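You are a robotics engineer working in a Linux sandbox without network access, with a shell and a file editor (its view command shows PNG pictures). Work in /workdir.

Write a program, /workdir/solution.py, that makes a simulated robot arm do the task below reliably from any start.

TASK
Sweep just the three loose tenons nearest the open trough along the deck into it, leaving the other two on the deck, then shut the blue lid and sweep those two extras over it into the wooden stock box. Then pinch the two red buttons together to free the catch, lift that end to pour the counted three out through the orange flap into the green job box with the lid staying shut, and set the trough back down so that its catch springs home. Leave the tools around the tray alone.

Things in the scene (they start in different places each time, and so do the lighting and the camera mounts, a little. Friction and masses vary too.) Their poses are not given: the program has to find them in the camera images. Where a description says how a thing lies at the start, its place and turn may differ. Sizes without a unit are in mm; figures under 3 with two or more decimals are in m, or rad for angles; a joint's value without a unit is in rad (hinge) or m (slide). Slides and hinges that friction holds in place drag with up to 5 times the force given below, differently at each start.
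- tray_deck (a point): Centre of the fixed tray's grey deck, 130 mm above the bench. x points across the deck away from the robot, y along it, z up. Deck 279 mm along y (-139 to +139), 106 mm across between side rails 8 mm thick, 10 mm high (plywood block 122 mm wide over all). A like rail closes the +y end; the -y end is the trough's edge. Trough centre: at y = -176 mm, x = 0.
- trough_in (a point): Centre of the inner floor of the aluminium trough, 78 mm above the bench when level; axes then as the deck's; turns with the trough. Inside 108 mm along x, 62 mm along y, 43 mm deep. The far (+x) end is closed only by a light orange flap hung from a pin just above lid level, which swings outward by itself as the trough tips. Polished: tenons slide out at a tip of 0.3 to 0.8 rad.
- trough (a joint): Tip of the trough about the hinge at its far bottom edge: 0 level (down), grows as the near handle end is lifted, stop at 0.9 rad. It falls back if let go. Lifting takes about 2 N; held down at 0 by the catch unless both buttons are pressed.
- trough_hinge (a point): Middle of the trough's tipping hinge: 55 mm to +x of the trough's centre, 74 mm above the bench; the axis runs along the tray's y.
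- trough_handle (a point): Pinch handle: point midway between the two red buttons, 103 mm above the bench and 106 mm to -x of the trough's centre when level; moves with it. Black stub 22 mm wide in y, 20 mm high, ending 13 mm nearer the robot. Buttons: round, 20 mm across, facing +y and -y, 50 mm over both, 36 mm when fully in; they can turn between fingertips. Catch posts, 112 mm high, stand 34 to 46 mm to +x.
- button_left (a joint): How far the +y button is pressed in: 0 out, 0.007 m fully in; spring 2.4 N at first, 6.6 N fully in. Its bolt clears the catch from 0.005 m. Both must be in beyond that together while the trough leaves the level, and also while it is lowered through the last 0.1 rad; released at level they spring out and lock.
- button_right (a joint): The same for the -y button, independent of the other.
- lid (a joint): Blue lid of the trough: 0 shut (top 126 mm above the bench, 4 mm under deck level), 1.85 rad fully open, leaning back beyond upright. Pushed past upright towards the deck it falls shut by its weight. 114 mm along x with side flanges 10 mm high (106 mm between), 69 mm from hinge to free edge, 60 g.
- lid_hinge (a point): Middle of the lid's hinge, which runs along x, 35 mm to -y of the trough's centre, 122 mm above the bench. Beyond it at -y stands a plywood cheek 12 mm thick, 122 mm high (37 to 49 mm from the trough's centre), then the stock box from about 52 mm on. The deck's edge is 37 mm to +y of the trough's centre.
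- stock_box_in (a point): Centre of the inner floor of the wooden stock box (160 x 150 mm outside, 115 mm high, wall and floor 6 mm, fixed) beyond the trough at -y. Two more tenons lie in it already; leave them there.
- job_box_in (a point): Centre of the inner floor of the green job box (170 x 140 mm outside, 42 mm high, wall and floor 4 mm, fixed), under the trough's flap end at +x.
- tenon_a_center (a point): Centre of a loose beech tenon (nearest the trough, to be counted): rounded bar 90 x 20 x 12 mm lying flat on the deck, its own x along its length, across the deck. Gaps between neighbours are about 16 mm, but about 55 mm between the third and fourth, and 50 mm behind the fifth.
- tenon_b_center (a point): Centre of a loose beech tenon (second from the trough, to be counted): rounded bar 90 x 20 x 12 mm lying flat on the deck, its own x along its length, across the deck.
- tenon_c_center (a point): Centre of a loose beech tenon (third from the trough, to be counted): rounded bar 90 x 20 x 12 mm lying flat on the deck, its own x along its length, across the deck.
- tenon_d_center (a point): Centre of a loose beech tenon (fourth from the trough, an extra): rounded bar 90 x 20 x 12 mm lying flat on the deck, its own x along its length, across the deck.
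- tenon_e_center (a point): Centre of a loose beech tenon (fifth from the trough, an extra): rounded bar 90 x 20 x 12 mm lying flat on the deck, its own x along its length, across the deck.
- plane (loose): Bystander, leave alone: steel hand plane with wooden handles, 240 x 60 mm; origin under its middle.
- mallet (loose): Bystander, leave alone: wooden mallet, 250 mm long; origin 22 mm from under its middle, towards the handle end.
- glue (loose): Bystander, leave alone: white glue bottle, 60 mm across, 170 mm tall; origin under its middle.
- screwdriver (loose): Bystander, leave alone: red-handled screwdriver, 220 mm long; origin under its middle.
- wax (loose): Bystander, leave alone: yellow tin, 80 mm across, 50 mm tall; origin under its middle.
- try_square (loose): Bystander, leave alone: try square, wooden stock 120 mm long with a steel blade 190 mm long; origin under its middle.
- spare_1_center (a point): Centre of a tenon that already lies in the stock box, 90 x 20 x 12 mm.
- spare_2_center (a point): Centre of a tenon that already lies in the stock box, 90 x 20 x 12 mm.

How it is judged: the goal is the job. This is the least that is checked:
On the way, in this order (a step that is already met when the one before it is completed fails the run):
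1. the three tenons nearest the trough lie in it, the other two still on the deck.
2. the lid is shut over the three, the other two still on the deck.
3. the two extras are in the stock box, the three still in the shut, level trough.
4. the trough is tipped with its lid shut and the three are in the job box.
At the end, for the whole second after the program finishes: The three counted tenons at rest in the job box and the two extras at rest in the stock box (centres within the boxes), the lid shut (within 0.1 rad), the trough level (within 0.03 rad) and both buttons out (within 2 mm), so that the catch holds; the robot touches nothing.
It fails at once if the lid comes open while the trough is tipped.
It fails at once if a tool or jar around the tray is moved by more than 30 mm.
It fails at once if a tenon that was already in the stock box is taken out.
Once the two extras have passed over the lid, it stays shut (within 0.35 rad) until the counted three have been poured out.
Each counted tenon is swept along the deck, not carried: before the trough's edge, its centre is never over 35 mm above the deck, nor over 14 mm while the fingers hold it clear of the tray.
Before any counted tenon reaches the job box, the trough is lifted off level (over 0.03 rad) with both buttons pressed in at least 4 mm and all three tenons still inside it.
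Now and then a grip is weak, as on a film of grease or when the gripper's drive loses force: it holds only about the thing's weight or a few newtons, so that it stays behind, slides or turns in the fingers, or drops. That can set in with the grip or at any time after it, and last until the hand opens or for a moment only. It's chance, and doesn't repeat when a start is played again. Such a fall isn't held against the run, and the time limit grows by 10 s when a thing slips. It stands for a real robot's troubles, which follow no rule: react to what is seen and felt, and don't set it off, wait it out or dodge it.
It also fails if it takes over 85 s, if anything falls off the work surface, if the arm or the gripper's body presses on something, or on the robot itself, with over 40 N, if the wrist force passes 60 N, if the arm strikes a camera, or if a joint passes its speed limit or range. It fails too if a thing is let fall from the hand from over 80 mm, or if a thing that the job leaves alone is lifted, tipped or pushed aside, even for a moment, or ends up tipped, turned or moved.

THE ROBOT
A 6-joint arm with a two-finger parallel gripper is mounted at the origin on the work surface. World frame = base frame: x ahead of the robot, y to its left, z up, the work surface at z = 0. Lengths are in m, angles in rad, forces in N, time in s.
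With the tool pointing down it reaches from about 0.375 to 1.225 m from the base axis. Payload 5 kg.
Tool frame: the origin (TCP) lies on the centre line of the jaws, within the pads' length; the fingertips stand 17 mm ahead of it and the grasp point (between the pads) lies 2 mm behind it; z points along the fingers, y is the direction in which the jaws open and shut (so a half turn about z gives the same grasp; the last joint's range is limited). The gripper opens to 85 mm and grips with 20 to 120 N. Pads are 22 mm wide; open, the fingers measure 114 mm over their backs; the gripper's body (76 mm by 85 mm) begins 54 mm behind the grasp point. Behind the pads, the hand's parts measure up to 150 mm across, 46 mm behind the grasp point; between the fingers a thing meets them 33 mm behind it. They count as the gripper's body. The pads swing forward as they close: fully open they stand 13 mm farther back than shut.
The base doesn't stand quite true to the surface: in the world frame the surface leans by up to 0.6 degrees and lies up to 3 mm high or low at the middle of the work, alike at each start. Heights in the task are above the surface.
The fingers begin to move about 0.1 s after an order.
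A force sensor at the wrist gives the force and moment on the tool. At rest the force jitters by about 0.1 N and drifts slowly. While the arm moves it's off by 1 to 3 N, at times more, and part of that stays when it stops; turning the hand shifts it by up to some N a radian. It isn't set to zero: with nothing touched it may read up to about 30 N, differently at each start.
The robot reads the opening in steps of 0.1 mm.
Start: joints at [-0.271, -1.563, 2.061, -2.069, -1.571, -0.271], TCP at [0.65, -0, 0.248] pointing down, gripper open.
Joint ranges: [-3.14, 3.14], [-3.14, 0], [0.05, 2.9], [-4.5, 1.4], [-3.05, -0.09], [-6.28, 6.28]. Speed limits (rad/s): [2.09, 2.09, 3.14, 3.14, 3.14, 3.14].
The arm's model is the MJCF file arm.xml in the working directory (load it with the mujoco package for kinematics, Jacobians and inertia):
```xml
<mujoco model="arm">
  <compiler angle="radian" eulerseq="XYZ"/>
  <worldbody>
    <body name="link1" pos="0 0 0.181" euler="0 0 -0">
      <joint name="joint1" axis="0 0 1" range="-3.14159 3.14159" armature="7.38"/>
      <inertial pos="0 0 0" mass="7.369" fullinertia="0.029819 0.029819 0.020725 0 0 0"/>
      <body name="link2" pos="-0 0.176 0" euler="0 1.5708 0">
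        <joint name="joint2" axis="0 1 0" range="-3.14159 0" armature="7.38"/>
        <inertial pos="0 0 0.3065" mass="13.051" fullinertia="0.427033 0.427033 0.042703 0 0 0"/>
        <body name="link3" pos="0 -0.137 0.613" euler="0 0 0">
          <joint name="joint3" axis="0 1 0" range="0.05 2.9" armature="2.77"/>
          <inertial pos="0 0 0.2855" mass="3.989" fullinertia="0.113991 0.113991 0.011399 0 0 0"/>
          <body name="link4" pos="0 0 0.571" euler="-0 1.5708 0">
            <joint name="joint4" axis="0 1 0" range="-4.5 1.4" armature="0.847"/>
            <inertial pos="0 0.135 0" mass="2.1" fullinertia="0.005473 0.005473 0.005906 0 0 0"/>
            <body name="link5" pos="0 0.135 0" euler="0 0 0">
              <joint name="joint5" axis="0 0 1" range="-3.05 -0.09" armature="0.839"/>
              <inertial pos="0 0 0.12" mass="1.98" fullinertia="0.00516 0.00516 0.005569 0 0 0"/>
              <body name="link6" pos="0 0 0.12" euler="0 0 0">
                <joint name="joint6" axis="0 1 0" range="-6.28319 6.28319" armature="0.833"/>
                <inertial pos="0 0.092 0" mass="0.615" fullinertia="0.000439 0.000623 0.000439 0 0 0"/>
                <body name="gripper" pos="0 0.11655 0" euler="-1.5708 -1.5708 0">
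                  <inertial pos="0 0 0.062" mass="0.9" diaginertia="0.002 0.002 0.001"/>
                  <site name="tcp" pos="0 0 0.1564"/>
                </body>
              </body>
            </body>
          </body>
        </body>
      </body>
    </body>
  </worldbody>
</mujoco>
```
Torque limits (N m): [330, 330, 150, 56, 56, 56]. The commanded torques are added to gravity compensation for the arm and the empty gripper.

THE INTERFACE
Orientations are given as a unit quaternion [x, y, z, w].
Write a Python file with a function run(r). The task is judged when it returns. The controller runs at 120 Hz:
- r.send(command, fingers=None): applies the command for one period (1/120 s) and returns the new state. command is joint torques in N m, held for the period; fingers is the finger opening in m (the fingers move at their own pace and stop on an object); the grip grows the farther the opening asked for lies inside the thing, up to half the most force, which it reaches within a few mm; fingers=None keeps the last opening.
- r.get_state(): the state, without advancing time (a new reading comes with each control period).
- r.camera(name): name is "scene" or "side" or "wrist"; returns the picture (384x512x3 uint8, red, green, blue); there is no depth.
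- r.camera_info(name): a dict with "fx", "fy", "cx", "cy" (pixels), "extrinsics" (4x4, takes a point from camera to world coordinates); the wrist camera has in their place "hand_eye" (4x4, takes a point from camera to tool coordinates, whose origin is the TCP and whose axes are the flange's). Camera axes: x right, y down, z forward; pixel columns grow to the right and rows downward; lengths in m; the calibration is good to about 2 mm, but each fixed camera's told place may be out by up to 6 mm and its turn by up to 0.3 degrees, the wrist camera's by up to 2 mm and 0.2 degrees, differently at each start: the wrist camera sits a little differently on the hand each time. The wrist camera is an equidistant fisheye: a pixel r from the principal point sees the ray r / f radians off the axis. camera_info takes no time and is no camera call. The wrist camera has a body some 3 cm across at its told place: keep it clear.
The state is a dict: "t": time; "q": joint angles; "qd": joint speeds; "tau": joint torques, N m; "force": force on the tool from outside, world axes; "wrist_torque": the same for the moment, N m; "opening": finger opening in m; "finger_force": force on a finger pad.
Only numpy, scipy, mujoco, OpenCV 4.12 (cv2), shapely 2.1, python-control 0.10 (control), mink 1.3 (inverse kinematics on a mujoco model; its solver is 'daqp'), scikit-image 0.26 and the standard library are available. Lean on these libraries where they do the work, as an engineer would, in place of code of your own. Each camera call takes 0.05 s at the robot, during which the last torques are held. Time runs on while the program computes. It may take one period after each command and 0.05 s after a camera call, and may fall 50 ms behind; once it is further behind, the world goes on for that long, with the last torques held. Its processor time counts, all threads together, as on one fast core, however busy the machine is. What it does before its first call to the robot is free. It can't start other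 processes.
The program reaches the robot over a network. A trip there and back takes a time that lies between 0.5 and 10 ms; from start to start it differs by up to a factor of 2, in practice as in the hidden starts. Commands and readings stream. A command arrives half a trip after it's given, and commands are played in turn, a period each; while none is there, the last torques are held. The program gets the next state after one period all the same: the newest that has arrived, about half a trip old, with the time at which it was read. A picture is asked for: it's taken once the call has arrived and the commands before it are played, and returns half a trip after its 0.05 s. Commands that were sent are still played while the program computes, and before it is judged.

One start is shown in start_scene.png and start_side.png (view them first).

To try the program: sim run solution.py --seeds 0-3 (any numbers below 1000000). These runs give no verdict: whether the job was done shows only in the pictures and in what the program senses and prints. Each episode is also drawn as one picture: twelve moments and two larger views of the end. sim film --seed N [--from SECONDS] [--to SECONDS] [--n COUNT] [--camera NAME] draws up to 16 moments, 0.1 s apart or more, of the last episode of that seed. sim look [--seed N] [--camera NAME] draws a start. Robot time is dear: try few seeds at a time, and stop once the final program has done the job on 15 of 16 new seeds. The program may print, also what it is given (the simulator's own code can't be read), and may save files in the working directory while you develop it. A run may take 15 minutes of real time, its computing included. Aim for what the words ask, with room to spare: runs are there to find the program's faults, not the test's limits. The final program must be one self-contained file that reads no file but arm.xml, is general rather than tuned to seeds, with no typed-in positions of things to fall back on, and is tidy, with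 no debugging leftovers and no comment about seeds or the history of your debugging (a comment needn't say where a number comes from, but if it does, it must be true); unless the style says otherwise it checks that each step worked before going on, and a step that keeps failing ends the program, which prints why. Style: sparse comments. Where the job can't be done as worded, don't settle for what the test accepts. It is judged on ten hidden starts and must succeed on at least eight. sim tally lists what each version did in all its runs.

```bash
cd /workdir; ls -la; sim --help; nproc
```

View /workdir/start_scene.png

View /workdir/start_side.png

```text
total 592
drwxr-xr-x  3 agent agent   4096 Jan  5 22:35 .
drwxr-xr-x 23 root  root    4096 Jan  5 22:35 ..
-rw-r--r--  1 agent agent   1916 Jan  1  1970 arm.xml
drwxr-xr-x  2 agent agent   4096 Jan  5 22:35 pics
-rw-r--r--  1 agent agent 308418 Jan  1  1970 start_scene.png
-rw-r--r--  1 agent agent 274516 Jan  1  1970 start_side.png
usage: sim [-h] {run,look,film,tally} ...

positional arguments:
  {run,look,film,tally}

options:
  -h, --help            show this help message and exit
4
```

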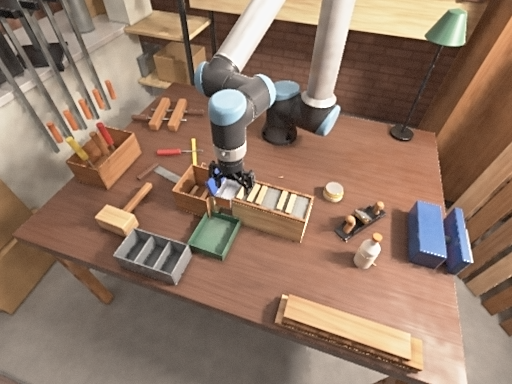

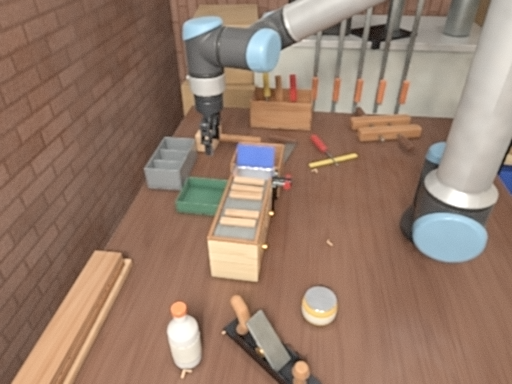

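```bash
cd /workdir; for c in run look film tally; do sim $c --help; done; ls pics; sim look --seed 1 --camera wrist; sim look --seed 2 --camera wrist;  sim look --seed 3; python -c "import mujoco; print(mujoco.__version__)"
```

```text
usage: sim run [-h] [--seeds SEEDS] [--film] program

positional arguments:
  program

options:
  -h, --help     show this help message and exit
  --seeds SEEDS
  --film
usage: sim look [-h] [--seed SEED] [--camera CAMERA]

options:
  -h, --help       show this help message and exit
  --seed SEED
  --camera CAMERA
usage: sim film [-h] [--seed SEED] [--from START] [--to STOP] [--n N]
                [--camera CAMERA]

options:
  -h, --help       show this help message and exit
  --seed SEED
  --from START
  --to STOP
  --n N
  --camera CAMERA
usage: sim tally [-h] [program]

positional arguments:
  program

options:
  -h, --help  show this help message and exit
picture: /workdir/pics/look_1.png
picture: /workdir/pics/look_2.png
picture: /workdir/pics/look_3.png
3.10.0
```

View /workdir/pics/look_1.png

View /workdir/pics/look_2.png

View /workdir/pics/look_3.png

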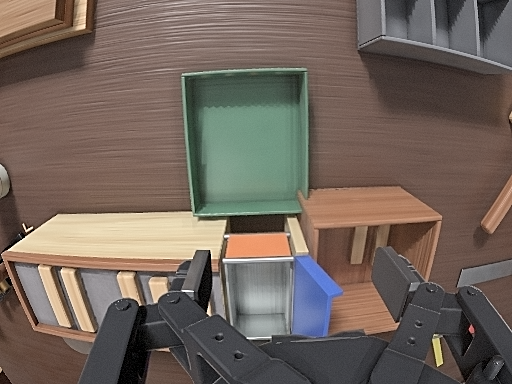

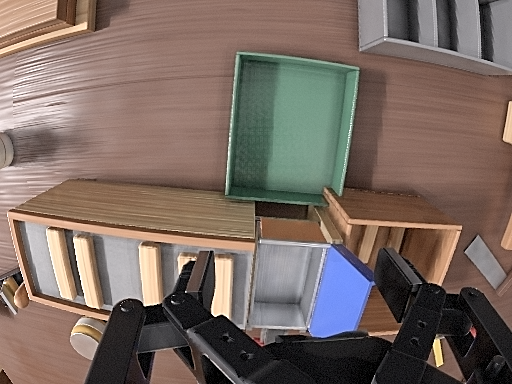

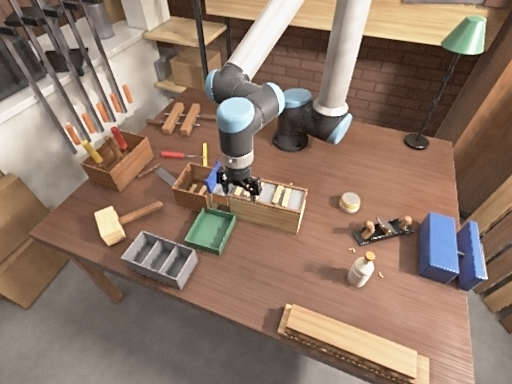

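```bash
cd /workdir; mkdir -p data; cat > probe0.py <<'E'
import numpy as np, pickle, time
def run(r):
    np.set_printoptions(precision=4,suppress=True)
    s=r.get_state()
    d={'s':s}
    for c in ('scene','side','wrist'):
        d[c]=(r.camera(c),r.camera_info(c))
    print(s); print({c:d[c][1] for c in ('scene','side','wrist')})
    pickle.dump(d,open('data/start_%d.pkl'%int(abs(s['force'][0])*1e4),'wb'))
E
sim run probe0.py --seeds 0-7; ls data
```

```text
seed 0: ran (1.45 s)
  peaks (forces smoothed over 0.04 s; joint_speed as a share of its limit): {'wrist_N': 0.38, 'joint_speed': 0.0}
  printed:
    {'t': 0.0, 'q': array([-0.271 , -1.5629,  2.0621, -2.0685, -1.5708, -0.271 ]), 'qd': array([ 0.0018, -0.0011, -0.0037, -0.0015, -0.003 , -0.0001]), 'tau': array([ -0.3628, -41.7582, -41.5633,  -4.1288,  -0.0095,   0.0021]), 'force': array([  3.644 ,   7.0704, -11.8472]), 'wrist_torque': array([ 0.1312, -0.0937, -0.0151]), 'finger_force': 0.0, 'opening': 0.085396}
    {'scene': {'fx': 285.81139966495135, 'fy': 285.81139966495135, 'cx': 254.79730095963308, 'cy': 193.0965160613942, 'extrinsics': array([[-0.3278,  0.7096, -0.6238,  1.2113],
           [ 0.9447,  0.2557, -0.2055,  0.2451],
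           [ 0.0137, -0.6566, -0.7541,  0.9558],
           [ 0.    ,  0.    ,  0.    ,  1.    ]])}, 'side': {'fx': 390.686925988074, 'fy': 390.686925988074, 'cx': 255.94534475659418, 'cy': 195.6735671092558, 'extrinsics': array([[-0.9952, -0.0601,  0.0774,  0.4228],
           [-0.098 ,  0.6067, -0.7888,  0.9277],
           [ 0.0005, -0.7926, -0.6097,  0.8086],
           [ 0.    ,  0.    ,  0.    ,  1.    ]])}, 'wrist': {'fx': 297.3186396354542, 'fy': 297.3186396354542, 'cx': 254.58489346504652, 'cy': 193.55337224554233, 'hand_eye': array([[ 0.0003, -0.9512, -0.3087,  0.0793],
           [ 1.    ,  0.0003,  0.    , -0.0219],
           [ 0.0001, -0.3087,  0.9512, -0.1257],
           [ 0.    ,  0.    ,  0.    ,  1.    ]])}}
seed 1: ran (1.45 s)
  peaks (forces smoothed over 0.04 s; joint_speed as a share of its limit): {'wrist_N': 0.38, 'joint_speed': 0.0}
  printed:
    {'t': 0.0, 'q': array([-0.271 , -1.5629,  2.062 , -2.0685, -1.5708, -0.271 ]), 'qd': array([-0.0007,  0.0007, -0.0031, -0.0002,  0.0039,  0.003 ]), 'tau': array([ -0.3616, -41.7653, -41.5606,  -4.128 ,  -0.0035,   0.005 ]), 'force': array([ 1.0713, -6.6929, -3.0537]), 'wrist_torque': array([-0.0153,  0.0463, -0.1001]), 'finger_force': 0.0, 'opening': 0.085396}
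    {'scene': {'fx': 285.81139966495135, 'fy': 285.81139966495135, 'cx': 254.79730095963308, 'cy': 193.0965160613942, 'extrinsics': array([[-0.3517,  0.7239, -0.5935,  1.1954],
           [ 0.9361,  0.2677, -0.2281,  0.2658],
           [-0.0062, -0.6358, -0.7718,  0.9564],
           [ 0.    ,  0.    ,  0.    ,  1.    ]])}, 'side': {'fx': 390.686925988074, 'fy': 390.686925988074, 'cx': 255.94534475659418, 'cy': 195.6735671092558, 'extrinsics': array([[-0.998 , -0.0401,  0.0494,  0.4392],
           [-0.0636,  0.6022, -0.7958,  0.9251],
           [ 0.0022, -0.7974, -0.6035,  0.8043],
           [ 0.    ,  0.    ,  0.    ,  1.    ]])}, 'wrist': {'fx': 297.3186396354542, 'fy': 297.3186396354542, 'cx': 254.58489346504652, 'cy': 193.55337224554233, 'hand_eye': array([[ 0.0003, -0.9512, -0.3087,  0.0793],
           [ 1.    ,  0.0003,  0.    , -0.0219],
           [ 0.0001, -0.3087,  0.9512, -0.1257],
           [ 0.    ,  0.    ,  0.    ,  1.    ]])}}
seed 2: ran (1.45 s)
  peaks (forces smoothed over 0.04 s; joint_speed as a share of its limit): {'wrist_N': 0.38, 'joint_speed': 0.0}
  printed:
    {'t': 0.0, 'q': array([-0.271 , -1.5629,  2.0621, -2.0685, -1.5708, -0.271 ]), 'qd': array([-0.0011, -0.0015,  0.0022,  0.0013,  0.0022, -0.0028]), 'tau': array([ -0.3628, -41.7702, -41.5635,  -4.1289,  -0.009 ,  -0.004 ]), 'force': array([ -0.2719,  -2.5895, -10.1543]), 'wrist_torque': array([ 0.1757, -0.017 ,  0.0003]), 'finger_force': 0.0, 'opening': 0.085396}
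    {'scene': {'fx': 285.81139966495135, 'fy': 285.81139966495135, 'cx': 254.79730095963308, 'cy': 193.0965160613942, 'extrinsics': array([[-0.3617,  0.7041, -0.611 ,  1.1838],
           [ 0.9321,  0.2877, -0.2203,  0.2714],
           [ 0.0207, -0.6492, -0.7603,  0.9506],
           [ 0.    ,  0.    ,  0.    ,  1.    ]])}, 'side': {'fx': 390.686925988074, 'fy': 390.686925988074, 'cx': 255.94534475659418, 'cy': 195.6735671092558, 'extrinsics': array([[-0.9942, -0.0781,  0.0746,  0.4243],
           [-0.1066,  0.5988, -0.7938,  0.936 ],
           [ 0.0173, -0.7971, -0.6036,  0.8125],
           [ 0.    ,  0.    ,  0.    ,  1.    ]])}, 'wrist': {'fx': 297.3186396354542, 'fy': 297.3186396354542, 'cx': 254.58489346504652, 'cy': 193.55337224554233, 'hand_eye': array([[ 0.0003, -0.9512, -0.3087,  0.0793],
           [ 1.    ,  0.0003,  0.    , -0.0219],
           [ 0.0001, -0.3087,  0.9512, -0.1257],
           [ 0.    ,  0.    ,  0.    ,  1.    ]])}}
seed 3: ran (1.45 s)
  peaks (forces smoothed over 0.04 s; joint_speed as a share of its limit): {'wrist_N': 0.38, 'joint_speed': 0.0}
  printed:
    {'t': 0.0, 'q': array([-0.271 , -1.5629,  2.062 , -2.0685, -1.5708, -0.271 ]), 'qd': array([-0.0017,  0.0019,  0.0003,  0.002 , -0.0007, -0.0019]), 'tau': array([ -0.3674, -41.7782, -41.5647,  -4.1228,  -0.0064,  -0.0008]), 'force': array([ 3.3228, -0.0382,  0.2618]), 'wrist_torque': array([-0.0045, -0.0441,  0.0082]), 'finger_force': 0.0, 'opening': 0.085396}
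    {'scene': {'fx': 285.81139966495135, 'fy': 285.81139966495135, 'cx': 254.79730095963308, 'cy': 193.0965160613942, 'extrinsics': array([[-0.3682,  0.6958, -0.6167,  1.2008],
           [ 0.9297,  0.2778, -0.2417,  0.2711],
           [ 0.0032, -0.6623, -0.7492,  0.9512],
           [ 0.    ,  0.    ,  0.    ,  1.    ]])}, 'side': {'fx': 390.686925988074, 'fy': 390.686925988074, 'cx': 255.94534475659418, 'cy': 195.6735671092558, 'extrinsics': array([[-0.9968, -0.0591,  0.0537,  0.4402],
           [-0.0787,  0.6134, -0.7859,  0.9382],
           [ 0.0135, -0.7876, -0.6161,  0.8013],
           [ 0.    ,  0.    ,  0.    ,  1.    ]])}, 'wrist': {'fx': 297.3186396354542, 'fy': 297.3186396354542, 'cx': 254.58489346504652, 'cy': 193.55337224554233, 'hand_eye': array([[ 0.0003, -0.9512, -0.3087,  0.0793],
           [ 1.    ,  0.0003,  0.    , -0.0219],
           [ 0.0001, -0.3087,  0.9512, -0.1257],
           [ 0.    ,  0.    ,  0.    ,  1.    ]])}}
seed 4: ran (1.45 s)
  peaks (forces smoothed over 0.04 s; joint_speed as a share of its limit): {'wrist_N': 0.38, 'joint_speed': 0.0}
  printed:
    {'t': 0.0, 'q': array([-0.271 , -1.5629,  2.0621, -2.0685, -1.5708, -0.271 ]), 'qd': array([-0.0004,  0.0009, -0.0011, -0.0016, -0.0017,  0.0007]), 'tau': array([ -0.3637, -41.7744, -41.5647,  -4.1268,  -0.0139,  -0.003 ]), 'force': array([-8.2416, -0.6667, -2.5059]), 'wrist_torque': array([-0.0028,  0.2259, -0.0437]), 'finger_force': 0.0, 'opening': 0.085396}
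    {'scene': {'fx': 285.81139966495135, 'fy': 285.81139966495135, 'cx': 254.79730095963308, 'cy': 193.0965160613942, 'extrinsics': array([[-0.3461,  0.674 , -0.6526,  1.2242],
           [ 0.938 ,  0.2641, -0.2247,  0.2618],
           [ 0.0209, -0.6899, -0.7236,  0.9453],
           [ 0.    ,  0.    ,  0.    ,  1.    ]])}, 'side': {'fx': 390.686925988074, 'fy': 390.686925988074, 'cx': 255.94534475659418, 'cy': 195.6735671092558, 'extrinsics': array([[-0.9936, -0.0629,  0.094 ,  0.4158],
           [-0.1128,  0.6063, -0.7872,  0.9366],
           [-0.0075, -0.7927, -0.6095,  0.8026],
           [ 0.    ,  0.    ,  0.    ,  1.    ]])}, 'wrist': {'fx': 297.3186396354542, 'fy': 297.3186396354542, 'cx': 254.58489346504652, 'cy': 193.55337224554233, 'hand_eye': array([[ 0.0003, -0.9512, -0.3087,  0.0793],
           [ 1.    ,  0.0003,  0.    , -0.0219],
           [ 0.0001, -0.3087,  0.9512, -0.1257],
           [ 0.    ,  0.    ,  0.    ,  1.    ]])}}
seed 5: ran (1.45 s)
  peaks (forces smoothed over 0.04 s; joint_speed as a share of its limit): {'wrist_N': 0.38, 'joint_speed': 0.0}
  printed:
    {'t': 0.0, 'q': array([-0.271 , -1.5629,  2.062 , -2.0685, -1.5708, -0.271 ]), 'qd': array([ 0.001 ,  0.0039, -0.0018, -0.0032,  0.0011, -0.0002]), 'tau': array([ -0.3632, -41.7844, -41.5702,  -4.1242,  -0.0154,   0.0025]), 'force': array([ 1.6457, -8.3263, -1.618 ]), 'wrist_torque': array([-0.5702, -0.1407,  0.1396]), 'finger_force': 0.0, 'opening': 0.085396}
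    {'scene': {'fx': 285.81139966495135, 'fy': 285.81139966495135, 'cx': 254.79730095963308, 'cy': 193.0965160613942, 'extrinsics': array([[-0.3577,  0.6933, -0.6255,  1.2234],
           [ 0.9338,  0.2693, -0.2355,  0.2663],
           [ 0.0052, -0.6684, -0.7438,  0.9524],
           [ 0.    ,  0.    ,  0.    ,  1.    ]])}, 'side': {'fx': 390.686925988074, 'fy': 390.686925988074, 'cx': 255.94534475659418, 'cy': 195.6735671092558, 'extrinsics': array([[-0.9979, -0.0313,  0.0575,  0.4293],
           [-0.0645,  0.6162, -0.7849,  0.9246],
           [-0.0109, -0.787 , -0.6169,  0.8226],
           [ 0.    ,  0.    ,  0.    ,  1.    ]])}, 'wrist': {'fx': 297.3186396354542, 'fy': 297.3186396354542, 'cx': 254.58489346504652, 'cy': 193.55337224554233, 'hand_eye': array([[ 0.0003, -0.9512, -0.3087,  0.0793],
           [ 1.    ,  0.0003,  0.    , -0.0219],
           [ 0.0001, -0.3087,  0.9512, -0.1257],
           [ 0.    ,  0.    ,  0.    ,  1.    ]])}}
seed 6: ran (1.45 s)
  peaks (forces smoothed over 0.04 s; joint_speed as a share of its limit): {'wrist_N': 0.38, 'joint_speed': 0.0}
  printed:
    {'t': 0.0, 'q': array([-0.271 , -1.5629,  2.062 , -2.0685, -1.5708, -0.271 ]), 'qd': array([-0.0019,  0.0032,  0.0002, -0.0019, -0.0012,  0.001 ]), 'tau': array([ -0.3654, -41.775 , -41.5638,  -4.1216,  -0.0038,   0.0024]), 'force': array([-3.7183,  9.3878,  1.0505]), 'wrist_torque': array([ 0.2479,  0.1293, -0.3095]), 'finger_force': 0.0, 'opening': 0.085396}
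    {'scene': {'fx': 285.81139966495135, 'fy': 285.81139966495135, 'cx': 254.79730095963308, 'cy': 193.0965160613942, 'extrinsics': array([[-0.3571,  0.6972, -0.6216,  1.2133],
           [ 0.9339,  0.2787, -0.224 ,  0.273 ],
           [ 0.0171, -0.6605, -0.7506,  0.9609],
           [ 0.    ,  0.    ,  0.    ,  1.    ]])}, 'side': {'fx': 390.686925988074, 'fy': 390.686925988074, 'cx': 255.94534475659418, 'cy': 195.6735671092558, 'extrinsics': array([[-0.9955, -0.057 ,  0.0755,  0.4242],
           [-0.0946,  0.6046, -0.7909,  0.9515],
           [-0.0006, -0.7945, -0.6073,  0.7952],
           [ 0.    ,  0.    ,  0.    ,  1.    ]])}, 'wrist': {'fx': 297.3186396354542, 'fy': 297.3186396354542, 'cx': 254.58489346504652, 'cy': 193.55337224554233, 'hand_eye': array([[ 0.0003, -0.9512, -0.3087,  0.0793],
           [ 1.    ,  0.0003,  0.    , -0.0219],
           [ 0.0001, -0.3087,  0.9512, -0.1257],
           [ 0.    ,  0.    ,  0.    ,  1.    ]])}}
seed 7: ran (1.45 s)
  peaks (forces smoothed over 0.04 s; joint_speed as a share of its limit): {'wrist_N': 0.38, 'joint_speed': 0.0}
  printed:
    {'t': 0.0, 'q': array([-0.271 , -1.5629,  2.062 , -2.0686, -1.5708, -0.271 ]), 'qd': array([-0.0014,  0.0002,  0.0001,  0.0003,  0.003 , -0.0022]), 'tau': array([ -0.3639, -41.7688, -41.5683,  -4.1164,  -0.0132,  -0.0077]), 'force': array([ 1.9688, -6.5972,  0.7384]), 'wrist_torque': array([-0.141 , -0.0541, -0.0875]), 'finger_force': 0.0, 'opening': 0.085396}
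    {'scene': {'fx': 285.81139966495135, 'fy': 285.81139966495135, 'cx': 254.79730095963308, 'cy': 193.0965160613942, 'extrinsics': array([[-0.3275,  0.7193, -0.6127,  1.1863],
           [ 0.9448,  0.2428, -0.22  ,  0.2517],
           [-0.0095, -0.6509, -0.7591,  0.9311],
           [ 0.    ,  0.    ,  0.    ,  1.    ]])}, 'side': {'fx': 390.686925988074, 'fy': 390.686925988074, 'cx': 255.94534475659418, 'cy': 195.6735671092558, 'extrinsics': array([[-0.9965, -0.0358,  0.0762,  0.4154],
           [-0.082 ,  0.6181, -0.7818,  0.9218],
           [-0.0191, -0.7853, -0.6189,  0.8024],
           [ 0.    ,  0.    ,  0.    ,  1.    ]])}, 'wrist': {'fx': 297.3186396354542, 'fy': 297.3186396354542, 'cx': 254.58489346504652, 'cy': 193.55337224554233, 'hand_eye': array([[ 0.0003, -0.9512, -0.3087,  0.0793],
           [ 1.    ,  0.0003,  0.    , -0.0219],
           [ 0.0001, -0.3087,  0.9512, -0.1257],
           [ 0.    ,  0.    ,  0.    ,  1.    ]])}}
8 run
start_10713.pkl
start_16457.pkl
start_19688.pkl
start_2718.pkl
start_33228.pkl
start_36439.pkl
start_37183.pkl
start_82415.pkl
```

```bash
cd /workdir; cat > v0.py <<'E'
import pickle,glob,numpy as np,cv2
ims=[];ws=[]
for f in sorted(glob.glob('data/start_*')):
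    d=pickle.load(open(f,'rb'))
    im,ci=d['side']
    X,Y=np.meshgrid(np.arange(.9,.4,-.001),np.arange(.4,-.4,-.001),indexing='ij')
    P=np.stack([X,Y,X*0+.135],-1);T=ci['extrinsics'];c=(P-T[:3,3])@T[:3,:3]
    u=c[...,0]/c[...,2]*ci['fx']+ci['cx'];v=c[...,1]/c[...,2]*ci['fy']+ci['cy']
    ims.append(cv2.resize(cv2.remap(im,u.astype('f4'),v.astype('f4'),cv2.INTER_CUBIC),None,fx=.6,fy=.6));ws.append(d['wrist'][0])
cv2.imwrite('pics/a.png',np.vstack([np.hstack(ims[i:i+4]) for i in (0,4)])[...,::-1])
cv2.imwrite('pics/b.png',np.vstack([np.hstack(ws[i:i+4]) for i in (0,4)])[...,::-1])
E
python v0.py
```

View /workdir/pics/a.png

View /workdir/pics/b.png

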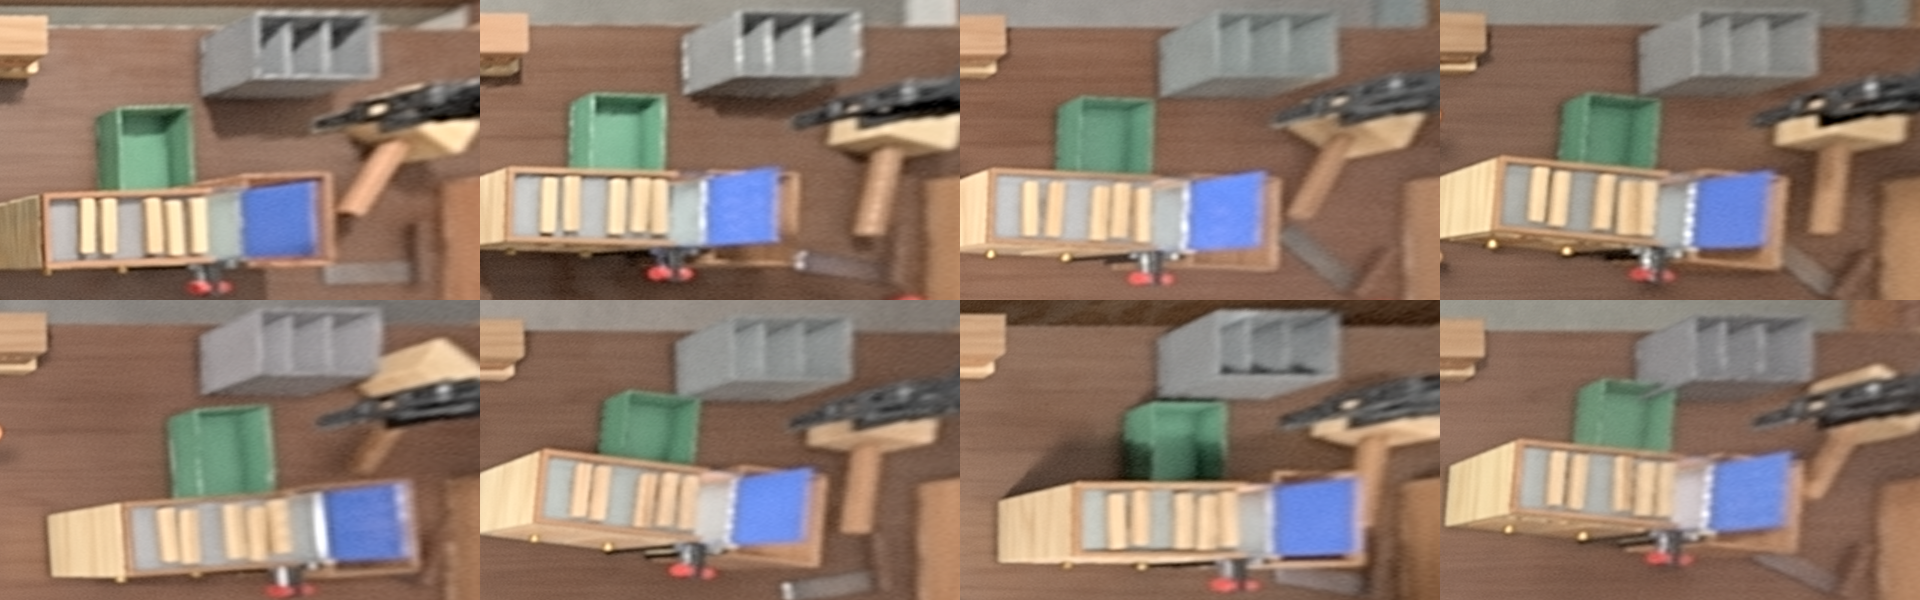

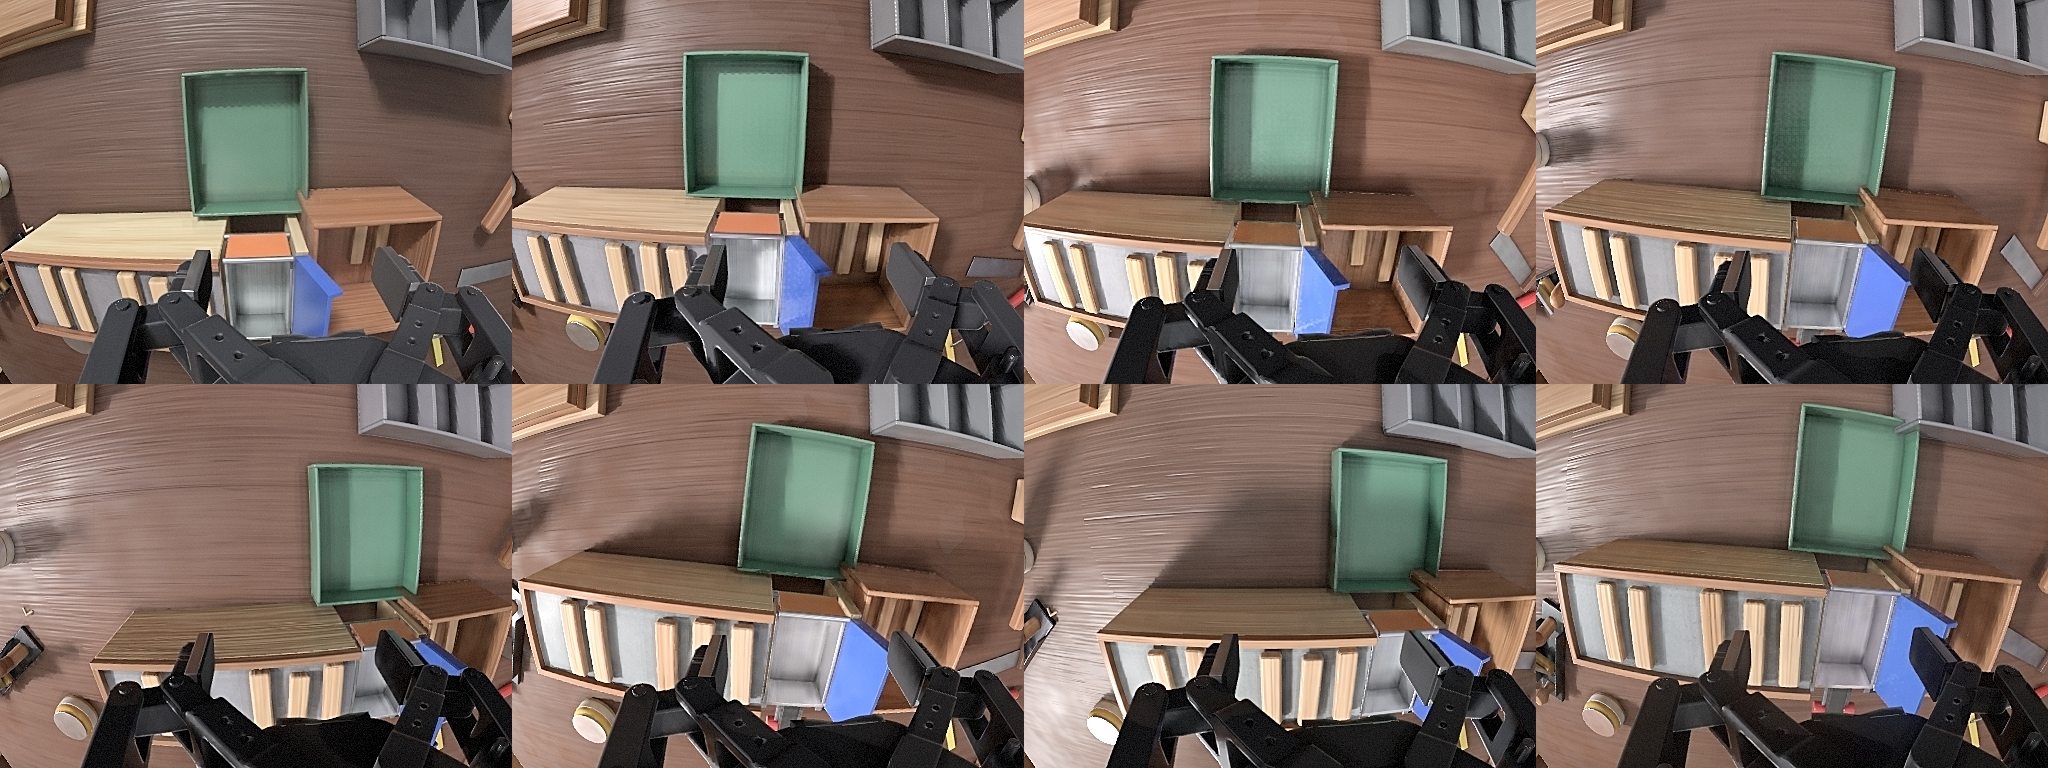

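```bash
cd /workdir; cat > base.py <<'E'
import cv2
import mujoco
import numpy as np
from scipy.spatial.transform import Rotation

DT = 1 / 120
def rot(axis, angle):
    return Rotation.from_euler(axis, angle).as_matrix()
DOWN = np.diag([1., -1., -1.])

class Arm:
    KP, KD, KI = 450., 34., 2000.
    def __init__(self, r):
        self.model = mujoco.MjModel.from_xml_path("arm.xml")
        self.model.opt.gravity[:] = 0
        self.data = mujoco.MjData(self.model)
        self.r = r
        self.J, self.M = np.zeros((6, 6)), np.zeros((6, 6))
        self.integral = np.zeros(6)
        self.fingers = 0.085
        self.log=[]
        self.read(r.get_state())
        self.p_goal, self.R_goal = self.p, self.R
    def read(self, s):
        m, d = self.model, self.data
        self.s = s
        d.qpos[:], d.qvel[:] = s["q"], s["qd"]
        mujoco.mj_forward(m, d)
        mujoco.mj_jacSite(m, d, self.J[:3], self.J[3:], 0)
        self.p, self.R = d.site_xpos[0].copy(), d.site_xmat[0].reshape(3, 3).copy()
    def step(self, v=np.zeros(6), a=np.zeros(6)):
        e = np.r_[self.p_goal - self.p, Rotation.from_matrix(self.R_goal @ self.R.T).as_rotvec()]
        eq, vq, aq = np.linalg.solve(self.J, np.c_[e, v, a]).T
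        self.integral = np.clip(self.integral + self.KI * DT * eq, -3, 3)
        acc = aq + self.KP * eq + self.KD * (vq - self.s["qd"]) + self.integral
        tau = np.zeros(6)
        mujoco.mj_mulM(self.model, self.data, tau, acc)
        tau += self.data.qfrc_bias
        self.log.append(dict(self.s,e=e,cmd=tau,vq=vq,p=self.p))
        self.read(self.r.send(tau, self.fingers))
    def hold(self, t):
        for _ in range(round(t / DT)): self.step()
    def move(self, p, R, T):
        p0, R0 = self.p_goal, self.R_goal
        d = np.r_[p - p0, Rotation.from_matrix(R @ R0.T).as_rotvec()]
        n = round(T / DT)
        for u in np.arange(1, n + 1) / n:
            s = u**3 * (10 - 15 * u + 6 * u * u)
            self.p_goal, self.R_goal = p0 + s * d[:3], Rotation.from_rotvec(s * d[3:]).as_matrix() @ R0
            self.step(d * 30 * u * u * (1 - u)**2 / T, d * 60 * u * (1 - u) * (1 - 2 * u) / T**2)
E
cat base.py > probe1.py; cat >> probe1.py <<'E'
import pickle
def run(r):
    a=Arm(r); ci=r.camera_info('wrist'); views=[]
    key=int(abs(a.s['force'][0])*1e4)
    def snap():
        a.hold(.3); im=r.camera('wrist'); a.step()
        views.append((im,a.p,a.R)); return im
    im=snap()
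    h=cv2.cvtColor(im,cv2.COLOR_RGB2HSV)
    m=cv2.inRange(h,(50,50,25),(90,255,255))
    c=max(cv2.findContours(m,0,1)[0],key=cv2.contourArea)[:,0].astype(float)
    xy=(c-[ci['cx'],ci['cy']])/ci['fx'];th=np.linalg.norm(xy,axis=1)
    H=ci['hand_eye'];d=np.c_[xy*np.sinc(th/np.pi)[:,None],np.cos(th)]@(a.R@H[:3,:3]).T;o=a.p+a.R@H[:3,3]
    P=o+d*((.042-o[2])/d[:,2])[:,None]
    ce,sz,an=cv2.minAreaRect((P[:,:2]*1000).astype('f4'));print(ce,sz,an)
    yaw=np.radians((an+45)%90-45);R=rot('z',yaw)
    O=np.r_[np.array(ce)/1000,0]+R@[-.145,0,0]
    for p,y,T in [((-.07,.16,.26),0,1.2),((-.07,.06,.27),0,.8),((-.15,0,.22),0,1.),((0,.13,.26),-np.pi/2,1.6),((0,.22,.22),-np.pi/2,1.)]:
        if y: a.fingers=.055
        a.move(O+R@p,R@rot('z',y)@DOWN,T);snap()
    pickle.dump((ci,views,a.log),open('data/sv_%d.pkl'%key,'wb'))
E
sim run probe1.py --seeds 0-2; cat > v1.py <<'E'
import pickle,glob,numpy as np,cv2
rows=[]
for f in sorted(glob.glob('data/sv_*')):
    ci,v,log=pickle.load(open(f,'rb'));rows.append(np.hstack([x[0] for x in v[1:5]]))
    e=np.array([l['e'] for l in log]);print(f,np.abs(e).max(0)*1000)
cv2.imwrite('pics/a.png',np.vstack(rows)[...,::-1])
np.set_printoptions(precision=2,suppress=True,linewidth=200)
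for l in log[:420:8]: print('%.4f'%l['t'],l['e']*1000,l['cmd'],l['force'])
E
python v1.py; python -c "import matplotlib"
```

View /workdir/pics/a.png

```text
seed 0: ran (9.05 s)
  peaks (forces smoothed over 0.04 s; joint_speed as a share of its limit): {'wrist_N': 1.34, 'joint_speed': 0.7}
  printed:
    (705.693603515625, -21.71734619140625) (133.02847290039062, 165.48831176757812) 83.38565063476562
seed 1: ran (9.05 s)
  peaks (forces smoothed over 0.04 s; joint_speed as a share of its limit): {'wrist_N': 1.63, 'joint_speed': 0.72}
  printed:
    (679.24365234375, 31.149394989013672) (163.24794006347656, 133.7659149169922) 1.6924314498901367
seed 2: ran (9.05 s)
  peaks (forces smoothed over 0.04 s; joint_speed as a share of its limit): {'wrist_N': 1.38, 'joint_speed': 0.71}
  printed:
    (693.7689208984375, -19.78594970703125) (133.3537139892578, 163.80319213867188) 84.5228271484375
seed 0 drawn, picture: /workdir/pics/film_11_0.png
seed 1 drawn, picture: /workdir/pics/film_11_1.png
seed 2 drawn, picture: /workdir/pics/film_11_2.png
3 run
data/sv_10713.pkl [0.16848061 0.42175972 0.30352872 0.169177   0.70486596 0.77305332]
data/sv_2718.pkl [0.18391286 0.26250032 0.27082648 0.37581924 0.74062308 0.79253777]
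data/sv_36439.pkl [0.21949772 0.287671   0.32606938 0.23691144 0.76015624 0.79667993]
0.0000 [0. 0. 0. 0. 0. 0.] [-0.62  0.72  0.76  0.1   0.08  0.  ] [  3.64   7.07 -11.85]
0.0667 [-0.01 -0.01  0.04  0.02 -0.03  0.03] [ 0.42 -0.44 -0.23 -0.1   0.    0.11] [  3.93   7.   -11.93]
0.1333 [-0.02 -0.    0.    0.06 -0.   -0.01] [ 0.83 -1.34 -0.32 -0.07  0.1   0.06] [  3.65   6.68 -11.72]
0.2000 [-0.01 -0.05 -0.02 -0.04  0.01 -0.06] [ 0.22  2.82  0.65  0.13 -0.04 -0.03] [  3.35   7.2  -11.85]
0.2667 [-0.02 -0.01 -0.02 -0.08  0.02  0.01] [ 0.95 -1.62 -0.37 -0.16 -0.05  0.03] [  3.7    6.72 -11.97]
0.3833 [ 0.09 -0.21  0.13 -0.04 -0.27 -0.19] [ 1.1  -3.42  0.15 -0.18  0.11  0.36] [  3.73   6.92 -11.77]
0.4500 [ 0.   -0.01  0.03  0.04 -0.05 -0.07] [ 7.8  -8.12  3.54  0.18  0.1   0.83] [  4.46   6.34 -11.33]
0.5167 [-0.03  0.08 -0.02 -0.01  0.05  0.01] [  9.35 -11.59   3.52   0.27   0.09   0.97] [  4.61   6.02 -12.44]
0.5833 [-0.02  0.11 -0.09 -0.01  0.17 -0.  ] [ 10.23 -11.8    3.87   0.3    0.03   1.05] [  2.85   6.43 -12.65]
0.6500 [ 0.03  0.09  0.   -0.07  0.06 -0.1 ] [ 11.02 -12.33   4.09   0.23   0.13   1.3 ] [  4.02   7.32 -11.78]
0.7167 [ 0.08  0.1   0.09 -0.08 -0.1  -0.13] [ 9.27 -8.68  3.26  0.26 -0.01  1.28] [  3.35   5.14 -11.85]
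0.7833 [ 0.06  0.16  0.13 -0.01 -0.11 -0.07] [ 8.83 -8.56  2.78  0.39  0.1   1.12] [  2.46   6.45 -11.64]
0.8500 [ 0.1   0.2   0.13  0.04 -0.1  -0.17] [ 7.25 -6.32  0.54  0.23  0.03  0.93] [  4.1    5.1  -11.81]
0.9167 [ 0.1   0.24  0.09 -0.01  0.04 -0.16] [ 5.77 -1.4  -0.02  0.17  0.1   0.77] [  3.26   6.35 -13.7 ]
0.9833 [ 0.07  0.26  0.06  0.01  0.07 -0.1 ] [ 1.5   3.37 -0.81  0.16 -0.07  0.32] [  2.41   6.1  -13.27]
1.0500 [ 0.03  0.21 -0.   -0.04  0.13 -0.07] [-0.62  4.95 -0.82 -0.1  -0.03 -0.1 ] [  3.24   7.68 -11.32]
1.1167 [ 0.04  0.13 -0.03 -0.04  0.07 -0.14] [-3.31  8.09 -2.17 -0.08 -0.19 -0.4 ] [  2.26   8.69 -11.8 ]
1.1833 [ 0.    0.05 -0.03 -0.01 -0.02 -0.01] [-7.76  9.46 -2.41 -0.3  -0.04 -0.71] [  3.49   7.21 -11.64]
1.2500 [-0.02 -0.06 -0.05  0.01  0.01  0.1 ] [-10.4    9.16  -2.48  -0.42  -0.14  -1.09] [  2.46   8.13 -11.95]
1.3167 [-0.07 -0.13 -0.08  0.07  0.05  0.14] [-10.09  10.    -1.79  -0.22  -0.18  -1.15] [  1.73   8.04 -12.51]
1.3833 [-0.08 -0.2  -0.14  0.03  0.08  0.11] [-10.79   7.92  -1.19  -0.25  -0.09  -1.21] [  3.33   8.71 -11.4 ]
1.4500 [-0.07 -0.2  -0.12  0.05  0.12  0.14] [-6.58  6.12 -0.75 -0.08 -0.07 -0.85] [  2.98   7.32 -11.8 ]
1.5167 [-0.01 -0.21 -0.05  0.04  0.    0.06] [-4.27  3.15 -0.27 -0.22  0.03 -0.28] [  3.66   7.45 -11.9 ]
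1.5833 [-0.01 -0.14 -0.04  0.06 -0.03  0.17] [ 1.05 -0.29  0.43  0.05  0.1   0.02] [  3.97   7.25 -11.7 ]
1.6500 [-0.   -0.13 -0.01  0.01 -0.06  0.13] [-0.53 -0.9  -0.09 -0.03  0.04 -0.03] [  3.71   7.53 -11.86]
1.7167 [ 0.01 -0.13 -0.03  0.01 -0.03  0.04] [-0.96 -0.38 -0.07 -0.05 -0.09  0.01] [  3.95   7.34 -11.86]
1.7833 [ 0.07 -0.08  0.01  0.07 -0.07  0.01] [-0.37 -1.64 -0.57 -0.18  0.09 -0.02] [  3.11   7.17 -12.22]
1.8500 [-0.01 -0.01 -0.04  0.07  0.05  0.03] [-0.34 -0.04  0.06  0.08 -0.03 -0.01] [  4.12   7.38 -11.77]
1.9667 [ 0.04  0.05  0.04  0.03 -0.16  0.23] [-9.4  -5.31  1.13  0.23 -0.15 -0.94] [  4.13   7.68 -11.93]
2.0333 [ 0.01 -0.05  0.06  0.01 -0.13  0.06] [-15.5   -7.79   0.56   0.26  -0.16  -1.51] [  4.67   8.93 -12.08]
2.1000 [ 0.01 -0.09  0.01  0.02  0.05 -0.04] [-17.3   -6.17   1.82   0.33  -0.26  -1.55] [  3.74   8.57 -11.33]
2.1667 [ 0.06 -0.09  0.01  0.07  0.11  0.01] [-16.44  -3.39   0.56   0.27  -0.23  -1.27] [  3.17   8.22 -12.63]
2.2333 [ 0.04 -0.11 -0.08  0.03  0.25  0.07] [-10.48   0.28   0.66   0.3   -0.16  -0.93] [  3.75   8.54 -11.5 ]
2.3000 [ 0.05 -0.12 -0.04  0.07  0.17  0.04] [-4.97  1.92  0.31  0.17 -0.05 -0.4 ] [  3.72   8.33 -11.07]
2.3667 [ 0.12 -0.15  0.    0.04  0.04 -0.02] [ 2.71  3.27 -1.08 -0.23  0.09  0.16] [  2.74   6.95 -12.36]
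2.4333 [ 0.1  -0.09  0.06 -0.04 -0.09  0.09] [10.7   5.25 -0.9  -0.11  0.02  0.98] [  4.08   6.26 -12.92]
2.5000 [ 0.01 -0.02  0.02  0.02 -0.03  0.06] [15.18  4.83 -0.81 -0.18  0.14  1.37] [  3.02   5.8  -11.75]
2.5667 [-0.08  0.04  0.01 -0.07 -0.09 -0.01] [15.71  2.71 -0.71 -0.19  0.15  1.43] [  3.64   5.45 -11.47]
2.6333 [-0.11  0.07 -0.01 -0.08 -0.03 -0.05] [11.3   2.3   0.08 -0.2   0.07  1.04] [  3.34   6.32 -11.87]
2.7000 [-0.12  0.11 -0.07  0.01  0.08 -0.06] [1.71 1.4  0.33 0.05 0.09 0.09] [  3.8    7.32 -12.04]
2.7667 [-0.07  0.1  -0.02 -0.05  0.01 -0.08] [ 0.38 -0.42 -0.3   0.08  0.03 -0.11] [  4.03   7.53 -12.05]
2.8333 [-0.01  0.1   0.04 -0.08 -0.09 -0.02] [ 0.58 -0.57 -0.52 -0.11 -0.08 -0.02] [  3.9    7.23 -11.88]
2.9000 [-0.02  0.12 -0.01  0.03  0.03  0.  ] [-0.24  0.5   0.29 -0.02 -0.06  0.08] [  3.92   6.86 -11.8 ]
2.9667 [ 0.03  0.06  0.01  0.05 -0.03 -0.07] [-0.73  1.37 -0.66 -0.05 -0.02  0.09] [  3.6    7.27 -11.51]
3.0833 [-0.12  0.   -0.15 -0.04  0.3  -0.27] [-1.05 -2.98  1.43  0.06  0.01 -0.  ] [  4.05   7.33 -11.58]
3.1500 [-0.11  0.02 -0.09 -0.03  0.16 -0.12] [-4.31 -5.51  3.46 -0.14  0.01 -0.51] [  4.65   7.25 -11.86]
3.2167 [-0.02  0.04 -0.06  0.09  0.07  0.09] [-6.61 -8.5   4.83 -0.09 -0.   -0.76] [  4.32   6.91 -10.83]
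3.2833 [ 0.    0.05 -0.01  0.05 -0.05  0.18] [-6.37 -8.14  5.28 -0.   -0.06 -0.74] [  4.81   7.41 -11.41]
3.3500 [ 0.02 -0.05  0.07 -0.03 -0.15  0.14] [-8.63 -8.93  4.45 -0.02 -0.22 -0.89] [  4.31   6.35 -11.01]
3.4167 [ 0.04 -0.15  0.14 -0.11 -0.24  0.02] [-6.98 -5.95  3.51 -0.05 -0.17 -0.72] [  3.06   7.18 -10.89]
3.4833 [ 0.01 -0.18  0.1  -0.04 -0.13 -0.03] [-4.57 -6.42  3.38  0.05  0.01 -0.6 ] [  4.21   8.28 -12.22]
3.5500 [ 0.01 -0.21  0.07 -0.04 -0.04 -0.04] [-3.89 -3.11  0.69  0.03 -0.05 -0.45] [  4.42   6.08 -12.98]
3.6167 [-0.01 -0.22  0.08 -0.02 -0.09 -0.12] [-1.05  0.46 -1.36  0.05  0.05 -0.16] [  3.01   6.78 -13.26]
```

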